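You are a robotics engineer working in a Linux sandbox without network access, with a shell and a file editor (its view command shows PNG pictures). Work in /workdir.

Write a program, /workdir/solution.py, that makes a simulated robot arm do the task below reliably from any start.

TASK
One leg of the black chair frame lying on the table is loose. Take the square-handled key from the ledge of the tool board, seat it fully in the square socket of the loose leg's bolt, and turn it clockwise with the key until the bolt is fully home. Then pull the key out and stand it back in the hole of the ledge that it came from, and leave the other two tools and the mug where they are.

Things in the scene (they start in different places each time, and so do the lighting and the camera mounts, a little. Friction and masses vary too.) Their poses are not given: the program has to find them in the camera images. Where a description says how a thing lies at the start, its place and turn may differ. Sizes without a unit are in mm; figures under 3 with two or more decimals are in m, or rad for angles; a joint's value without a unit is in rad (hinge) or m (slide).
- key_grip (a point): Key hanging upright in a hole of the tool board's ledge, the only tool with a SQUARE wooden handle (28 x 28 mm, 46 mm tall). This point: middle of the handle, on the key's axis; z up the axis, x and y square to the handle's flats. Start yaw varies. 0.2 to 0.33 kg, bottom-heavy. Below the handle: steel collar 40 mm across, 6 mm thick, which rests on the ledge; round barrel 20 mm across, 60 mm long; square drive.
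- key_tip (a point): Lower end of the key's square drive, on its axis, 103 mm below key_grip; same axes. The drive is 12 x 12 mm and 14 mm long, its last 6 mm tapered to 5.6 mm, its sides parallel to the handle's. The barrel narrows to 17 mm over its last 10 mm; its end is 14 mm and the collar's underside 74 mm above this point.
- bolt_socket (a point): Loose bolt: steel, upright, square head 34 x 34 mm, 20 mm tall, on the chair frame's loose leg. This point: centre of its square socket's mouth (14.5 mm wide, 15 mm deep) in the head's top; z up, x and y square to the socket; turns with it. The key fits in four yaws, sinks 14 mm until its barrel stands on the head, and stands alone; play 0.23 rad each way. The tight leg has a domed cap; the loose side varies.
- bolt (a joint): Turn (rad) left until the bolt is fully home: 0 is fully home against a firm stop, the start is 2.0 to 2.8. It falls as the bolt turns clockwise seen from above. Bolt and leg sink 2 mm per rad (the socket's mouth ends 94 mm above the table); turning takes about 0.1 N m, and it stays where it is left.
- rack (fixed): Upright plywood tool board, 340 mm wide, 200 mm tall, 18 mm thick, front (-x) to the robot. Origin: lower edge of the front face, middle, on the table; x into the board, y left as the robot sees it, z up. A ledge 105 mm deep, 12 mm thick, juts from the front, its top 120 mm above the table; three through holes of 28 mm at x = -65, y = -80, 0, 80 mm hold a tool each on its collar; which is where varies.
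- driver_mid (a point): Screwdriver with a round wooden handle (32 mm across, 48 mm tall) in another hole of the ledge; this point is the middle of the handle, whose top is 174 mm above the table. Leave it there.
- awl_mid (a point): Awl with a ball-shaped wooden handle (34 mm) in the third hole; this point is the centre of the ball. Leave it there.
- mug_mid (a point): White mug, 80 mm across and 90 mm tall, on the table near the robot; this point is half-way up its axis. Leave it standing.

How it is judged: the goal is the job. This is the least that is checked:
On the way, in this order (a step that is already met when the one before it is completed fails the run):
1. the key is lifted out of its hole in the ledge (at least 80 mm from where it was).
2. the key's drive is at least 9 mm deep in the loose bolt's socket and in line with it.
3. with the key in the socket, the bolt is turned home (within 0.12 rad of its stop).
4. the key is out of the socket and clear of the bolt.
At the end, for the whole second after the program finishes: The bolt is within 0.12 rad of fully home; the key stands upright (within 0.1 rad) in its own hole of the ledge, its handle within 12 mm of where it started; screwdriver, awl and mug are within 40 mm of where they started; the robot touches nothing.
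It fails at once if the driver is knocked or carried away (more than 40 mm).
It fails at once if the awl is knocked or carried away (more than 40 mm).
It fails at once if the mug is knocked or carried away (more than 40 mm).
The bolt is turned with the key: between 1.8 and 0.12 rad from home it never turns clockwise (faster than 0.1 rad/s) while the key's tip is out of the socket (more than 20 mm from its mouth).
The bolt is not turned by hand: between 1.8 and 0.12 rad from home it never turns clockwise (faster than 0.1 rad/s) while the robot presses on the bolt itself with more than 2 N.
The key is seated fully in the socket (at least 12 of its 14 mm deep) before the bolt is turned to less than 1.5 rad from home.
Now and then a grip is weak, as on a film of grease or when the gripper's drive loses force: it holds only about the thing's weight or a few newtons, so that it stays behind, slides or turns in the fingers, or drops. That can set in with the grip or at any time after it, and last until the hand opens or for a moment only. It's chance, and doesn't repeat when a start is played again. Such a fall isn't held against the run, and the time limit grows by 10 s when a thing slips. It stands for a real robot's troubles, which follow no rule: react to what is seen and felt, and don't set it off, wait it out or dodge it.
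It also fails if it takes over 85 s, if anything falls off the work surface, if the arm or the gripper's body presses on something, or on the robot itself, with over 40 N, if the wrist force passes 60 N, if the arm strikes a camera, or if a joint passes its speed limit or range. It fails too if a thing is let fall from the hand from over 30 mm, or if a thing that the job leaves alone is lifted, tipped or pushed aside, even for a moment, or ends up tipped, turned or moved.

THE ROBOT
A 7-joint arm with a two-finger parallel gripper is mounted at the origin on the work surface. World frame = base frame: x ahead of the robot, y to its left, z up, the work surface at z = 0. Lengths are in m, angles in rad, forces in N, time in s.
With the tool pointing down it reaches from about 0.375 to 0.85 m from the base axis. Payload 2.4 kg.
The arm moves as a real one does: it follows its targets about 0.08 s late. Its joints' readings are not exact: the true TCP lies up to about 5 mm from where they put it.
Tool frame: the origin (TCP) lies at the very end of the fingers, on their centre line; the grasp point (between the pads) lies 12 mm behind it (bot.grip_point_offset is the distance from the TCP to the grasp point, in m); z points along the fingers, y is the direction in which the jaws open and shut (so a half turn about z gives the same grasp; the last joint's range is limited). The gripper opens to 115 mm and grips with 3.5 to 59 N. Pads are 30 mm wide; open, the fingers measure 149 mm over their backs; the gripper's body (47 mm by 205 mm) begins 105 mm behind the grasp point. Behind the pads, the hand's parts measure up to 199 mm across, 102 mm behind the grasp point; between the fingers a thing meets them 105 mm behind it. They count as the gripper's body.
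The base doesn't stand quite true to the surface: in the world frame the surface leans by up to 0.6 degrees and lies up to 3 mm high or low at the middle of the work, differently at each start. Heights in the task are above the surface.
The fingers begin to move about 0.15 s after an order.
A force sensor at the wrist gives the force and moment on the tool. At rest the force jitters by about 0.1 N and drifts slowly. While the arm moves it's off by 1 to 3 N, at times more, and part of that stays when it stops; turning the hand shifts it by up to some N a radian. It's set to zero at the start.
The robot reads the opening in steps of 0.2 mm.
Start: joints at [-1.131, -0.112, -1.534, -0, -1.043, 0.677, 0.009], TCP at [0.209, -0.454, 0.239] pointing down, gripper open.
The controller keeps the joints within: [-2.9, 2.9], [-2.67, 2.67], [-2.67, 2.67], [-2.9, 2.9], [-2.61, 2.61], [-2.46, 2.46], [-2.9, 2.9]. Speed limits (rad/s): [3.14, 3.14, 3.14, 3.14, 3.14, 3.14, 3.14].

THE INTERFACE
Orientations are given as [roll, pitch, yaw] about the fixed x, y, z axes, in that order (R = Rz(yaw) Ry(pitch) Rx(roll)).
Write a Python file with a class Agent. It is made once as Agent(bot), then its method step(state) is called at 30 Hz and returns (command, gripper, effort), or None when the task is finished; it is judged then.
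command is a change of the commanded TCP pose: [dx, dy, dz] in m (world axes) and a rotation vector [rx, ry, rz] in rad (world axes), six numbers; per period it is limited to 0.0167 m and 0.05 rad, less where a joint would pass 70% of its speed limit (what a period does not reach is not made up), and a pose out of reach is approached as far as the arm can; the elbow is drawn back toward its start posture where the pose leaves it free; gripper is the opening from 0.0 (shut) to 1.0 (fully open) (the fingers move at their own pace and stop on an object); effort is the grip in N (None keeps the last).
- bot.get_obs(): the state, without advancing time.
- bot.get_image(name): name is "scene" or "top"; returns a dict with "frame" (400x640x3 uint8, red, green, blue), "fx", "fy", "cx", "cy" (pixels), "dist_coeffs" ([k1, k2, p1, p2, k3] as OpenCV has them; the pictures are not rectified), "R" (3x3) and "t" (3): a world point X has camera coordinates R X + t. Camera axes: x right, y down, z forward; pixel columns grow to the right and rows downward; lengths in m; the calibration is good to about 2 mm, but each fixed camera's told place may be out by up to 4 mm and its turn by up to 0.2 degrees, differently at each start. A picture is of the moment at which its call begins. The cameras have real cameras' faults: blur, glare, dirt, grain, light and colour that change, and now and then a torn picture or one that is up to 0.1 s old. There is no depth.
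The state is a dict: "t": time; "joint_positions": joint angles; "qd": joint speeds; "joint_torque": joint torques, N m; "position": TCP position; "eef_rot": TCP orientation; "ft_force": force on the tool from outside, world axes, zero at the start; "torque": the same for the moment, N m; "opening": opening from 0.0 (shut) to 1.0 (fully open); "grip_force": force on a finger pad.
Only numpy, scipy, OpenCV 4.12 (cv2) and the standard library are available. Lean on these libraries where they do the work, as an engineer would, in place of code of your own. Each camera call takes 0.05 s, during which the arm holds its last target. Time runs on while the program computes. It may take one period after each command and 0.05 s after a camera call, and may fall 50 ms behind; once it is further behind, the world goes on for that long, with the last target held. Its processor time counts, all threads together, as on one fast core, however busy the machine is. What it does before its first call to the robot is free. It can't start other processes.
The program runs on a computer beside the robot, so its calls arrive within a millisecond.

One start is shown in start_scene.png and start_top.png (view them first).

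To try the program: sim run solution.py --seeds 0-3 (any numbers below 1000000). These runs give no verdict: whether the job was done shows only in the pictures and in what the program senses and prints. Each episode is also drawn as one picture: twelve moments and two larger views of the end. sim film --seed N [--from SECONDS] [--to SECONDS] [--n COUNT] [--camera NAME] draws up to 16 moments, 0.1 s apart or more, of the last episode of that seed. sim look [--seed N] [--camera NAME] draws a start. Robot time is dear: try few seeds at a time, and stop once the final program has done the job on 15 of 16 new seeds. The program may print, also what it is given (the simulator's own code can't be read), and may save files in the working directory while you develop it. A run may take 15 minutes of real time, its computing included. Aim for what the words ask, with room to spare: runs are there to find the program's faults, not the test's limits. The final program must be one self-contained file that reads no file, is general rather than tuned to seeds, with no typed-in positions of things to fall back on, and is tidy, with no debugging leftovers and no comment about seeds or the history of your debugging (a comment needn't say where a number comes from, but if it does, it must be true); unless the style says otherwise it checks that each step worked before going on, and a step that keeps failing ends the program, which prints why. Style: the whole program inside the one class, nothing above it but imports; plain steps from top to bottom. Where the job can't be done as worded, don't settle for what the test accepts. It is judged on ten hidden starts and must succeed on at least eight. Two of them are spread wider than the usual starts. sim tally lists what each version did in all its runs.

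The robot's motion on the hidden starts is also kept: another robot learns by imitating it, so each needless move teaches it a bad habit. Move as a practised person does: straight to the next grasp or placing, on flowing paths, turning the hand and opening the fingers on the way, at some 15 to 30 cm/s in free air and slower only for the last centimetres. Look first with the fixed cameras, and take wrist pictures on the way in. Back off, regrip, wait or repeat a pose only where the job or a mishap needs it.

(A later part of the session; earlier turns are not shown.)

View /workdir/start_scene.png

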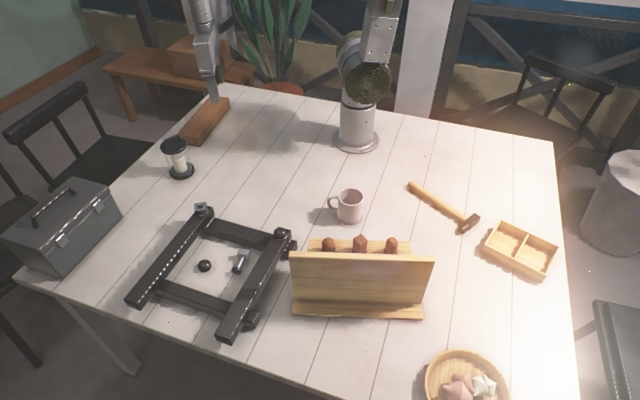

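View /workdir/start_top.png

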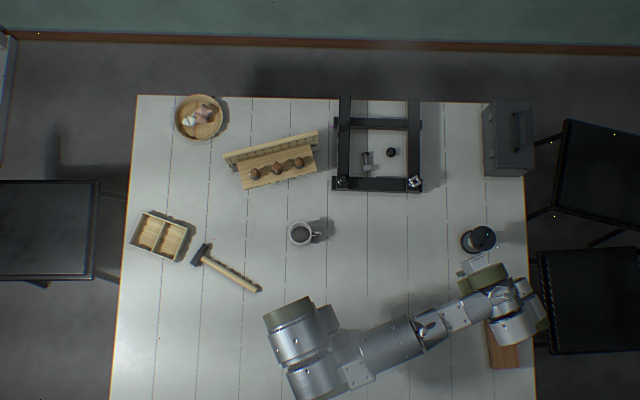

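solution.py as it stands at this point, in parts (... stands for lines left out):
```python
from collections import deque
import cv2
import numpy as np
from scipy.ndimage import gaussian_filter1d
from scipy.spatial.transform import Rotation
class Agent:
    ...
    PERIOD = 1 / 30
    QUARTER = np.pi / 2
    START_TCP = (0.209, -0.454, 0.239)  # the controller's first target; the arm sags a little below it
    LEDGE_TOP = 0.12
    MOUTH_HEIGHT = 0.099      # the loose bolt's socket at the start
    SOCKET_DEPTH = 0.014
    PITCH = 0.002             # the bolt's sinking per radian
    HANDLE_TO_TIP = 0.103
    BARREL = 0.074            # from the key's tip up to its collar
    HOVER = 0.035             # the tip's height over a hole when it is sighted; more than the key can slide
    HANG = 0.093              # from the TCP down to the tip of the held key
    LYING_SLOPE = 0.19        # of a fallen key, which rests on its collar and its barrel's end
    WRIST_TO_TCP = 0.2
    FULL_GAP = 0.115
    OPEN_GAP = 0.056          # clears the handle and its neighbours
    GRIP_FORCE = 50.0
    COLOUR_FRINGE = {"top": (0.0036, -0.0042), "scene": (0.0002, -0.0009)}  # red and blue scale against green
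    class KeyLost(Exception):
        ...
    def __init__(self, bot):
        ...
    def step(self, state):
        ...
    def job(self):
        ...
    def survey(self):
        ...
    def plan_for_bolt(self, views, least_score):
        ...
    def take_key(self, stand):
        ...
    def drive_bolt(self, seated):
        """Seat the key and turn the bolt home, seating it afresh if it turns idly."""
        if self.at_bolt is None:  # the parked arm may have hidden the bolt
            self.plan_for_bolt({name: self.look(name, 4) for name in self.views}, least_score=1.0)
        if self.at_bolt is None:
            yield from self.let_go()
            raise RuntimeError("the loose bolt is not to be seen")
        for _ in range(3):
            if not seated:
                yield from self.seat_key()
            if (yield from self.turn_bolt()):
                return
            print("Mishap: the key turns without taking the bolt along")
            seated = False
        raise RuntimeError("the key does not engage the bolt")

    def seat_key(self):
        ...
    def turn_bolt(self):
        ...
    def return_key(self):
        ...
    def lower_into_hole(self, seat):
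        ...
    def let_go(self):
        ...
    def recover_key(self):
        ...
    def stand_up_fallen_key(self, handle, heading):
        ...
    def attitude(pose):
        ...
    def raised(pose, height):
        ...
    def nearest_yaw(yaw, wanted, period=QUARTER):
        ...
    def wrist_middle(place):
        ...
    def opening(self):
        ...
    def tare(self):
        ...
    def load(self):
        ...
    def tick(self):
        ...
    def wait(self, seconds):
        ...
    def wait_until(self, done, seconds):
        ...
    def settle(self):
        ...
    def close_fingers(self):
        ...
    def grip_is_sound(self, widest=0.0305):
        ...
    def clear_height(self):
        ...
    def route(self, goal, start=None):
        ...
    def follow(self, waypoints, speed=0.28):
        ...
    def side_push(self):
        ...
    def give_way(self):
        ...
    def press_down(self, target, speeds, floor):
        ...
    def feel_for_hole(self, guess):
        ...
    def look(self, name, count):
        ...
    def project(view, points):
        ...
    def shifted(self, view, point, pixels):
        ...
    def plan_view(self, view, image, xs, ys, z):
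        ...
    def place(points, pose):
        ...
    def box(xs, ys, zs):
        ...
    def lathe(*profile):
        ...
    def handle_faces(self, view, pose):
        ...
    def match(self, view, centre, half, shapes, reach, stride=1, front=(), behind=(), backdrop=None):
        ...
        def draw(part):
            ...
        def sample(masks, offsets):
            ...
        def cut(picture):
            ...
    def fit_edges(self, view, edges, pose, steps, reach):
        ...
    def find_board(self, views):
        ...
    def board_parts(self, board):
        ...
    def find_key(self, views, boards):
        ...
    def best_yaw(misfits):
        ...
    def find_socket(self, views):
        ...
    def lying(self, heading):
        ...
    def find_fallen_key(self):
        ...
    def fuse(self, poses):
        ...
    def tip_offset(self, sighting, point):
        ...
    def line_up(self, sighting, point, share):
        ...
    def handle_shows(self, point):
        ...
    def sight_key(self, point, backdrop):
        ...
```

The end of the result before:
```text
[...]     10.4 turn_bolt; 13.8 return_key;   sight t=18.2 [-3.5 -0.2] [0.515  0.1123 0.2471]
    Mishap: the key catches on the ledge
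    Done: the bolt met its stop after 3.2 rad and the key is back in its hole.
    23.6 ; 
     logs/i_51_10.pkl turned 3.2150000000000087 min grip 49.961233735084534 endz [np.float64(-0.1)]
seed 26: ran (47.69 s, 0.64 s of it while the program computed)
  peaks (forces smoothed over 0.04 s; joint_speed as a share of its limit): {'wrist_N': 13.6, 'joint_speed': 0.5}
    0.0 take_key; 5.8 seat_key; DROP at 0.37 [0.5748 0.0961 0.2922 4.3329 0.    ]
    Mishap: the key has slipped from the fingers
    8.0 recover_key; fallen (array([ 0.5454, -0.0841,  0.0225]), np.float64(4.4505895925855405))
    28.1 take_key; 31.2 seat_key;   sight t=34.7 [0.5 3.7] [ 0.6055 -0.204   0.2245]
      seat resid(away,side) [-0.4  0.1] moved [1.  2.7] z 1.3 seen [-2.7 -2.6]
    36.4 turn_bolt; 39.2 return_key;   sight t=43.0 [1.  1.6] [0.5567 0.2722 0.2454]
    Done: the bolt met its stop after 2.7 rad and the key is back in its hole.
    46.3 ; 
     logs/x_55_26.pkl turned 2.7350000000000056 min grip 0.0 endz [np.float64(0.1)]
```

```bash
cd /workdir; sed -i 's/least_score=1.0)/least_score=1.05)/' solution.py; sim run solution.py --seeds 200-207 | grep -v printed
```

```bash
cd /workdir; sim run solution.py --seeds 208-215 | grep -v printed; sim tally | tail -4
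```

```text
seed 200: ran (22.17 s, 0.4 s of it while the program computed)
  peaks (forces smoothed over 0.04 s; joint_speed as a share of its limit): {'wrist_N': 12.02, 'joint_speed': 0.42}
    Done: the bolt met its stop after 3.3 rad and the key is back in its hole.
seed 201: ran (20.62 s, 0.46 s of it while the program computed)
  peaks (forces smoothed over 0.04 s; joint_speed as a share of its limit): {'wrist_N': 11.81, 'joint_speed': 0.44}
    Done: the bolt met its stop after 2.5 rad and the key is back in its hole.
seed 202: ran (23.43 s, 0.37 s of it while the program computed)
  peaks (forces smoothed over 0.04 s; joint_speed as a share of its limit): {'wrist_N': 14.05, 'joint_speed': 0.41}
    Done: the bolt met its stop after 2.7 rad and the key is back in its hole.
seed 203: ran (21.27 s, 0.38 s of it while the program computed)
  peaks (forces smoothed over 0.04 s; joint_speed as a share of its limit): {'wrist_N': 12.21, 'joint_speed': 0.41}
    Done: the bolt met its stop after 2.8 rad and the key is back in its hole.
seed 204: ran (19.49 s, 0.46 s of it while the program computed)
  peaks (forces smoothed over 0.04 s; joint_speed as a share of its limit): {'wrist_N': 12.94, 'joint_speed': 0.44}
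    Done: the bolt met its stop after 2.7 rad and the key is back in its hole.
seed 205: ran (22.21 s, 0.38 s of it while the program computed)
  peaks (forces smoothed over 0.04 s; joint_speed as a share of its limit): {'wrist_N': 12.88, 'joint_speed': 0.42}
    Done: the bolt met its stop after 3.2 rad and the key is back in its hole.
seed 206: ran (22.47 s, 0.43 s of it while the program computed)
  peaks (forces smoothed over 0.04 s; joint_speed as a share of its limit): {'wrist_N': 11.61, 'joint_speed': 0.42}
    Done: the bolt met its stop after 2.6 rad and the key is back in its hole.
seed 207: ran (22.32 s, 0.42 s of it while the program computed)
  peaks (forces smoothed over 0.04 s; joint_speed as a share of its limit): {'wrist_N': 13.7, 'joint_speed': 0.42}
    Done: the bolt met its stop after 2.9 rad and the key is back in its hole.
seed 200 drawn, picture: /workdir/pics/film_94_200.png
seed 201 drawn, picture: /workdir/pics/film_94_201.png
seed 202 drawn, picture: /workdir/pics/film_94_202.png
seed 203 drawn, picture: /workdir/pics/film_94_203.png
seed 204 drawn, picture: /workdir/pics/film_94_204.png
seed 205 drawn, picture: /workdir/pics/film_94_205.png
seed 206 drawn, picture: /workdir/pics/film_94_206.png
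seed 207 drawn, picture: /workdir/pics/film_94_207.png
8 run
```

```text
seed 208: ran (23.0 s, 0.4 s of it while the program computed)
  peaks (forces smoothed over 0.04 s; joint_speed as a share of its limit): {'wrist_N': 13.33, 'joint_speed': 0.42}
    Done: the bolt met its stop after 2.7 rad and the key is back in its hole.
seed 209: ran (20.87 s, 0.4 s of it while the program computed)
  peaks (forces smoothed over 0.04 s; joint_speed as a share of its limit): {'wrist_N': 12.78, 'joint_speed': 0.41}
    Done: the bolt met its stop after 2.7 rad and the key is back in its hole.
seed 210: ran (21.81 s, 0.51 s of it while the program computed)
  peaks (forces smoothed over 0.04 s; joint_speed as a share of its limit): {'wrist_N': 13.76, 'joint_speed': 0.42}
    Done: the bolt met its stop after 3.2 rad and the key is back in its hole.
seed 211: ran (21.96 s, 0.39 s of it while the program computed)
  peaks (forces smoothed over 0.04 s; joint_speed as a share of its limit): {'wrist_N': 14.02, 'joint_speed': 0.42}
    Done: the bolt met its stop after 3.0 rad and the key is back in its hole.
seed 212: ran (23.95 s, 0.45 s of it while the program computed)
  peaks (forces smoothed over 0.04 s; joint_speed as a share of its limit): {'wrist_N': 13.41, 'joint_speed': 0.41}
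    Done: the bolt met its stop after 2.9 rad and the key is back in its hole.
seed 213: ran (23.34 s, 0.38 s of it while the program computed)
  peaks (forces smoothed over 0.04 s; joint_speed as a share of its limit): {'wrist_N': 11.6, 'joint_speed': 0.42}
    Done: the bolt met its stop after 2.8 rad and the key is back in its hole.
seed 214: ran (23.3 s, 0.43 s of it while the program computed)
  peaks (forces smoothed over 0.04 s; joint_speed as a share of its limit): {'wrist_N': 12.43, 'joint_speed': 0.42}
    Done: the bolt met its stop after 3.0 rad and the key is back in its hole.
seed 215: ran (21.29 s, 0.46 s of it while the program computed)
  peaks (forces smoothed over 0.04 s; joint_speed as a share of its limit): {'wrist_N': 13.03, 'joint_speed': 0.41}
    Done: the bolt met its stop after 2.9 rad and the key is back in its hole.
seed 208 drawn, picture: /workdir/pics/film_102_208.png
seed 209 drawn, picture: /workdir/pics/film_102_209.png
seed 210 drawn, picture: /workdir/pics/film_102_210.png
seed 211 drawn, picture: /workdir/pics/film_102_211.png
seed 212 drawn, picture: /workdir/pics/film_102_212.png
seed 213 drawn, picture: /workdir/pics/film_102_213.png
seed 214 drawn, picture: /workdir/pics/film_102_214.png
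seed 215 drawn, picture: /workdir/pics/film_102_215.png
8 run
version 14, i_catch.py: 2 runs, on seeds 36; peak wrist force 15 N, highest fall 0 mm, largest shift of a thing to be left alone 87 mm
version 15, i_dropback.py: 1 runs, on seeds 37; peak wrist force 18 N, highest fall 77 mm, largest shift of a thing to be left alone 244 mm
version 16, grab2.py: 32 runs, on seeds 100-131; peak wrist force 1 N, highest fall 0 mm, largest shift of a thing to be left alone 0 mm
version 17, solution.py as it stands: 16 runs, on seeds 200-215; peak wrist force 14 N, highest fall 0 mm, largest shift of a thing to be left alone 4 mm
```

```bash
cd /workdir; sim tally; python3 - <<'E'
import cv2,glob,numpy as np
fs=sorted(glob.glob('pics/film_*_2[01][0-9].png'),key=lambda f:f[-7:])
ims=[cv2.imread(f)[675:] for f in fs]
ims=[np.hstack([i[90:290,90:500],i[140:340,690:1150]]) for i in ims]
cv2.imwrite('pics/c.png',np.vstack([np.hstack(ims[i:i+2]) for i in range(0,16,2)]))
E
grep -n -i -e seed -e dbg -e 'self\.P\b' solution.py; wc -l solution.py; python3 -m pyflakes solution.py 2>&1 | head
```

View /workdir/pics/c.png

View /workdir/pics/film_102_210.png

```text
versions 1-5: 23 runs
version 6, dev.py: 8 runs, on seeds 3-10; peak wrist force 14 N, highest fall 6 mm, largest shift of a thing to be left alone 4 mm
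version 7, drop.py: 13 runs, on seeds 20-27; peak wrist force 14 N, highest fall 177 mm, largest shift of a thing to be left alone 726 mm
version 8, i_stay.py: 1 runs, on seeds 30; peak wrist force 13 N, highest fall 0 mm, largest shift of a thing to be left alone 0 mm
version 9, i_staysock.py: 1 runs, on seeds 31; peak wrist force 10 N, highest fall 0 mm, largest shift of a thing to be left alone 2 mm
version 10, i_weakturn.py: 1 runs, on seeds 32; peak wrist force 14 N, highest fall 0 mm, largest shift of a thing to be left alone 1 mm
version 11, i_weakall.py: 1 runs, on seeds 33; peak wrist force 8 N, highest fall 0 mm, largest shift of a thing to be left alone 3 mm
version 12, i_slide.py: 1 runs, on seeds 34; peak wrist force 13 N, highest fall 3 mm, largest shift of a thing to be left alone 4 mm
version 13, i_miss.py: 2 runs, on seeds 35; peak wrist force 16 N, highest fall 0 mm, largest shift of a thing to be left alone 2 mm
version 14, i_catch.py: 2 runs, on seeds 36; peak wrist force 15 N, highest fall 0 mm, largest shift of a thing to be left alone 87 mm
version 15, i_dropback.py: 1 runs, on seeds 37; peak wrist force 18 N, highest fall 77 mm, largest shift of a thing to be left alone 244 mm
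version 16, grab2.py: 32 runs, on seeds 100-131; peak wrist force 1 N, highest fall 0 mm, largest shift of a thing to be left alone 0 mm
version 17, solution.py as it stands: 16 runs, on seeds 200-215; peak wrist force 14 N, highest fall 0 mm, largest shift of a thing to be left alone 4 mm
770 solution.py
```

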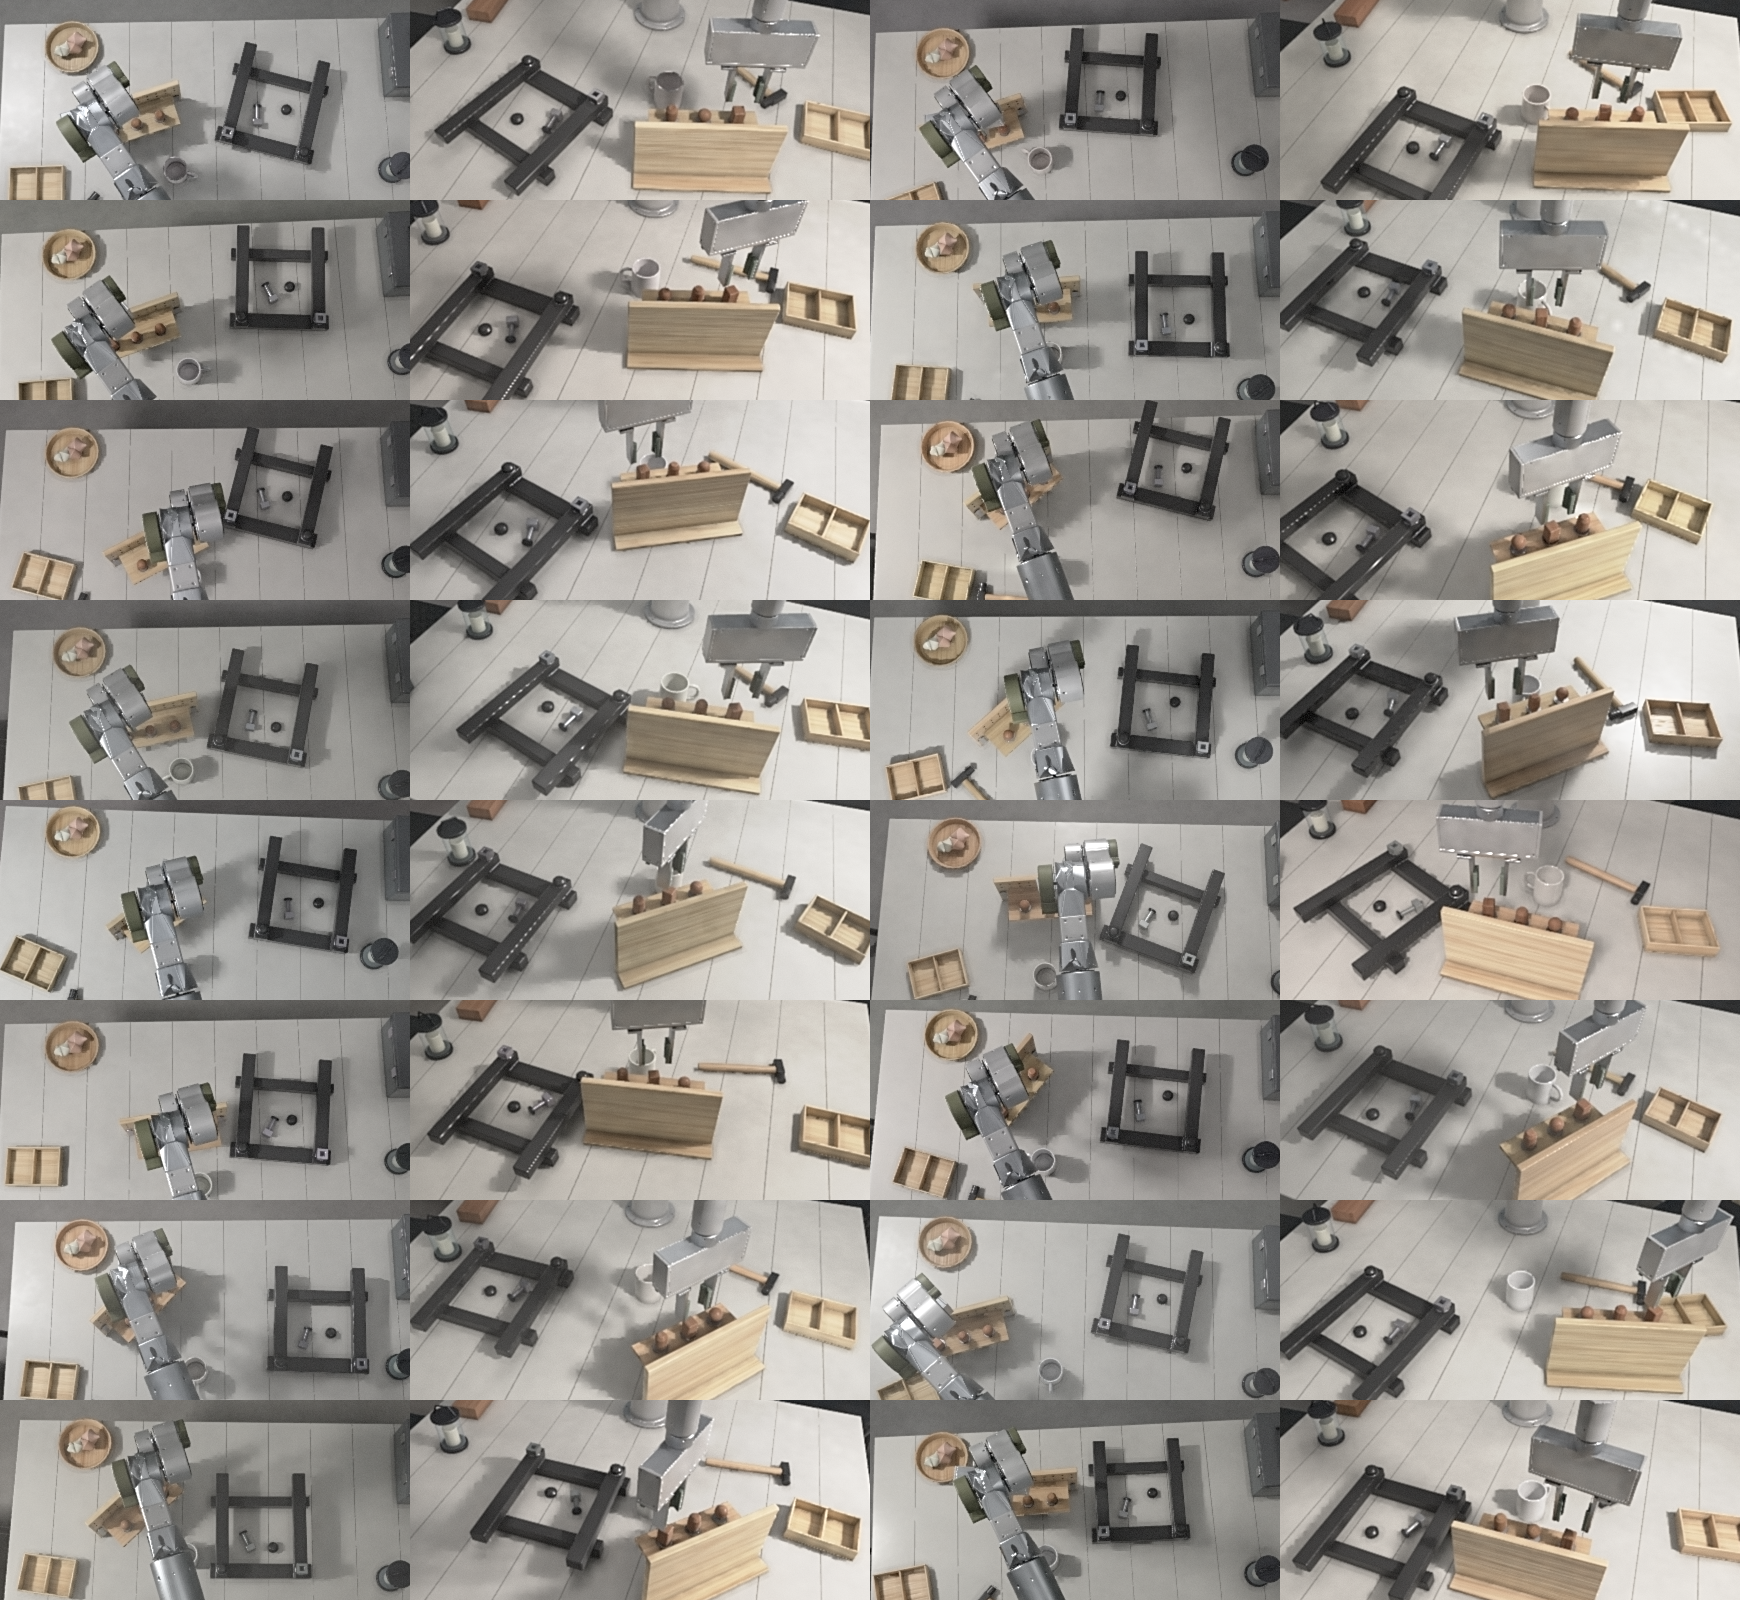

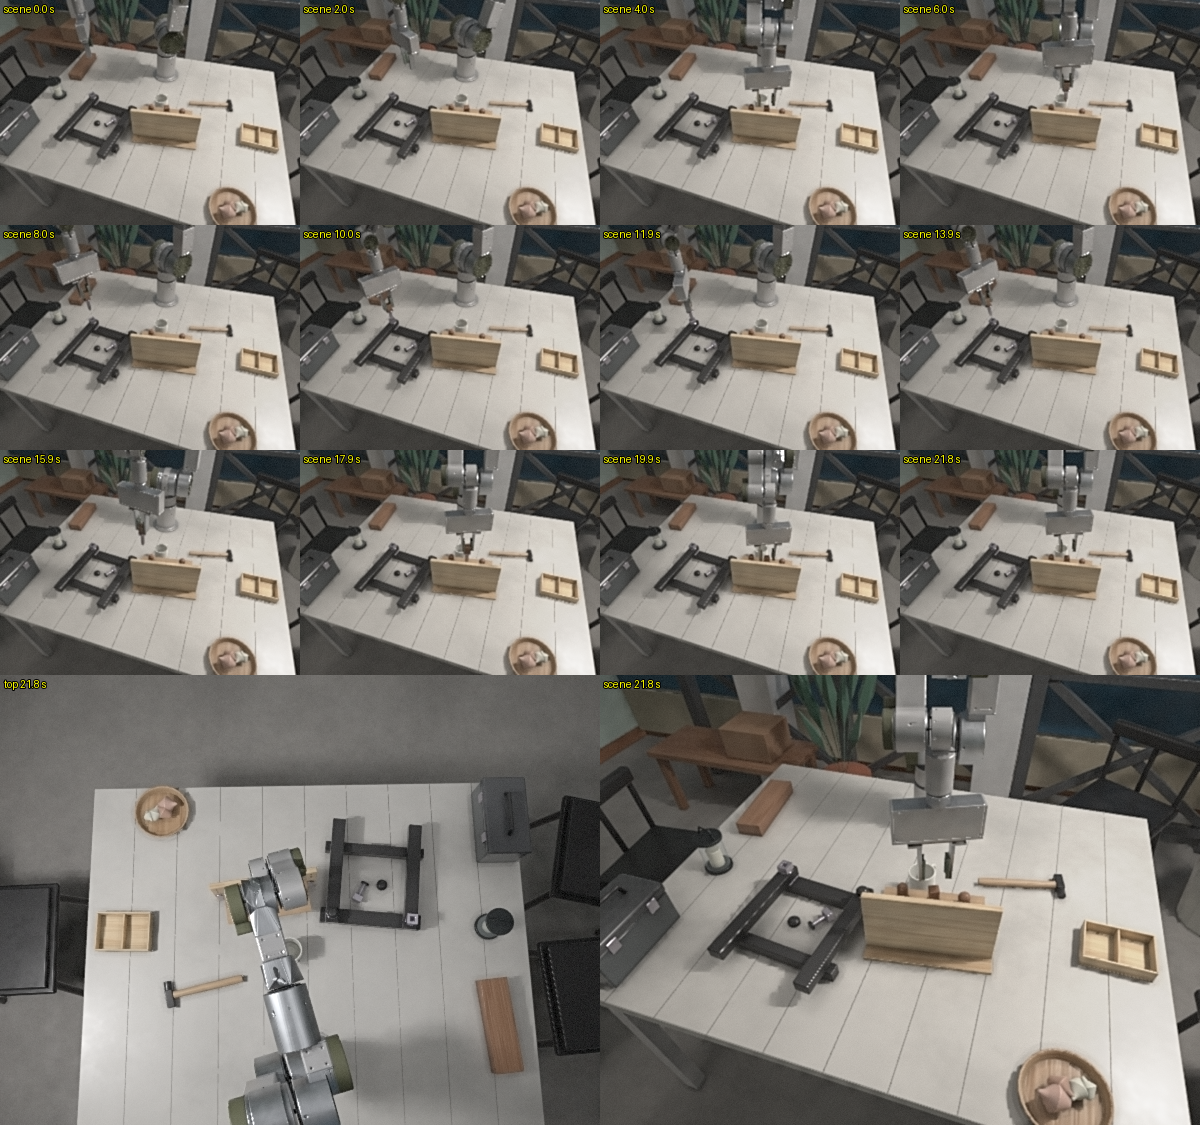

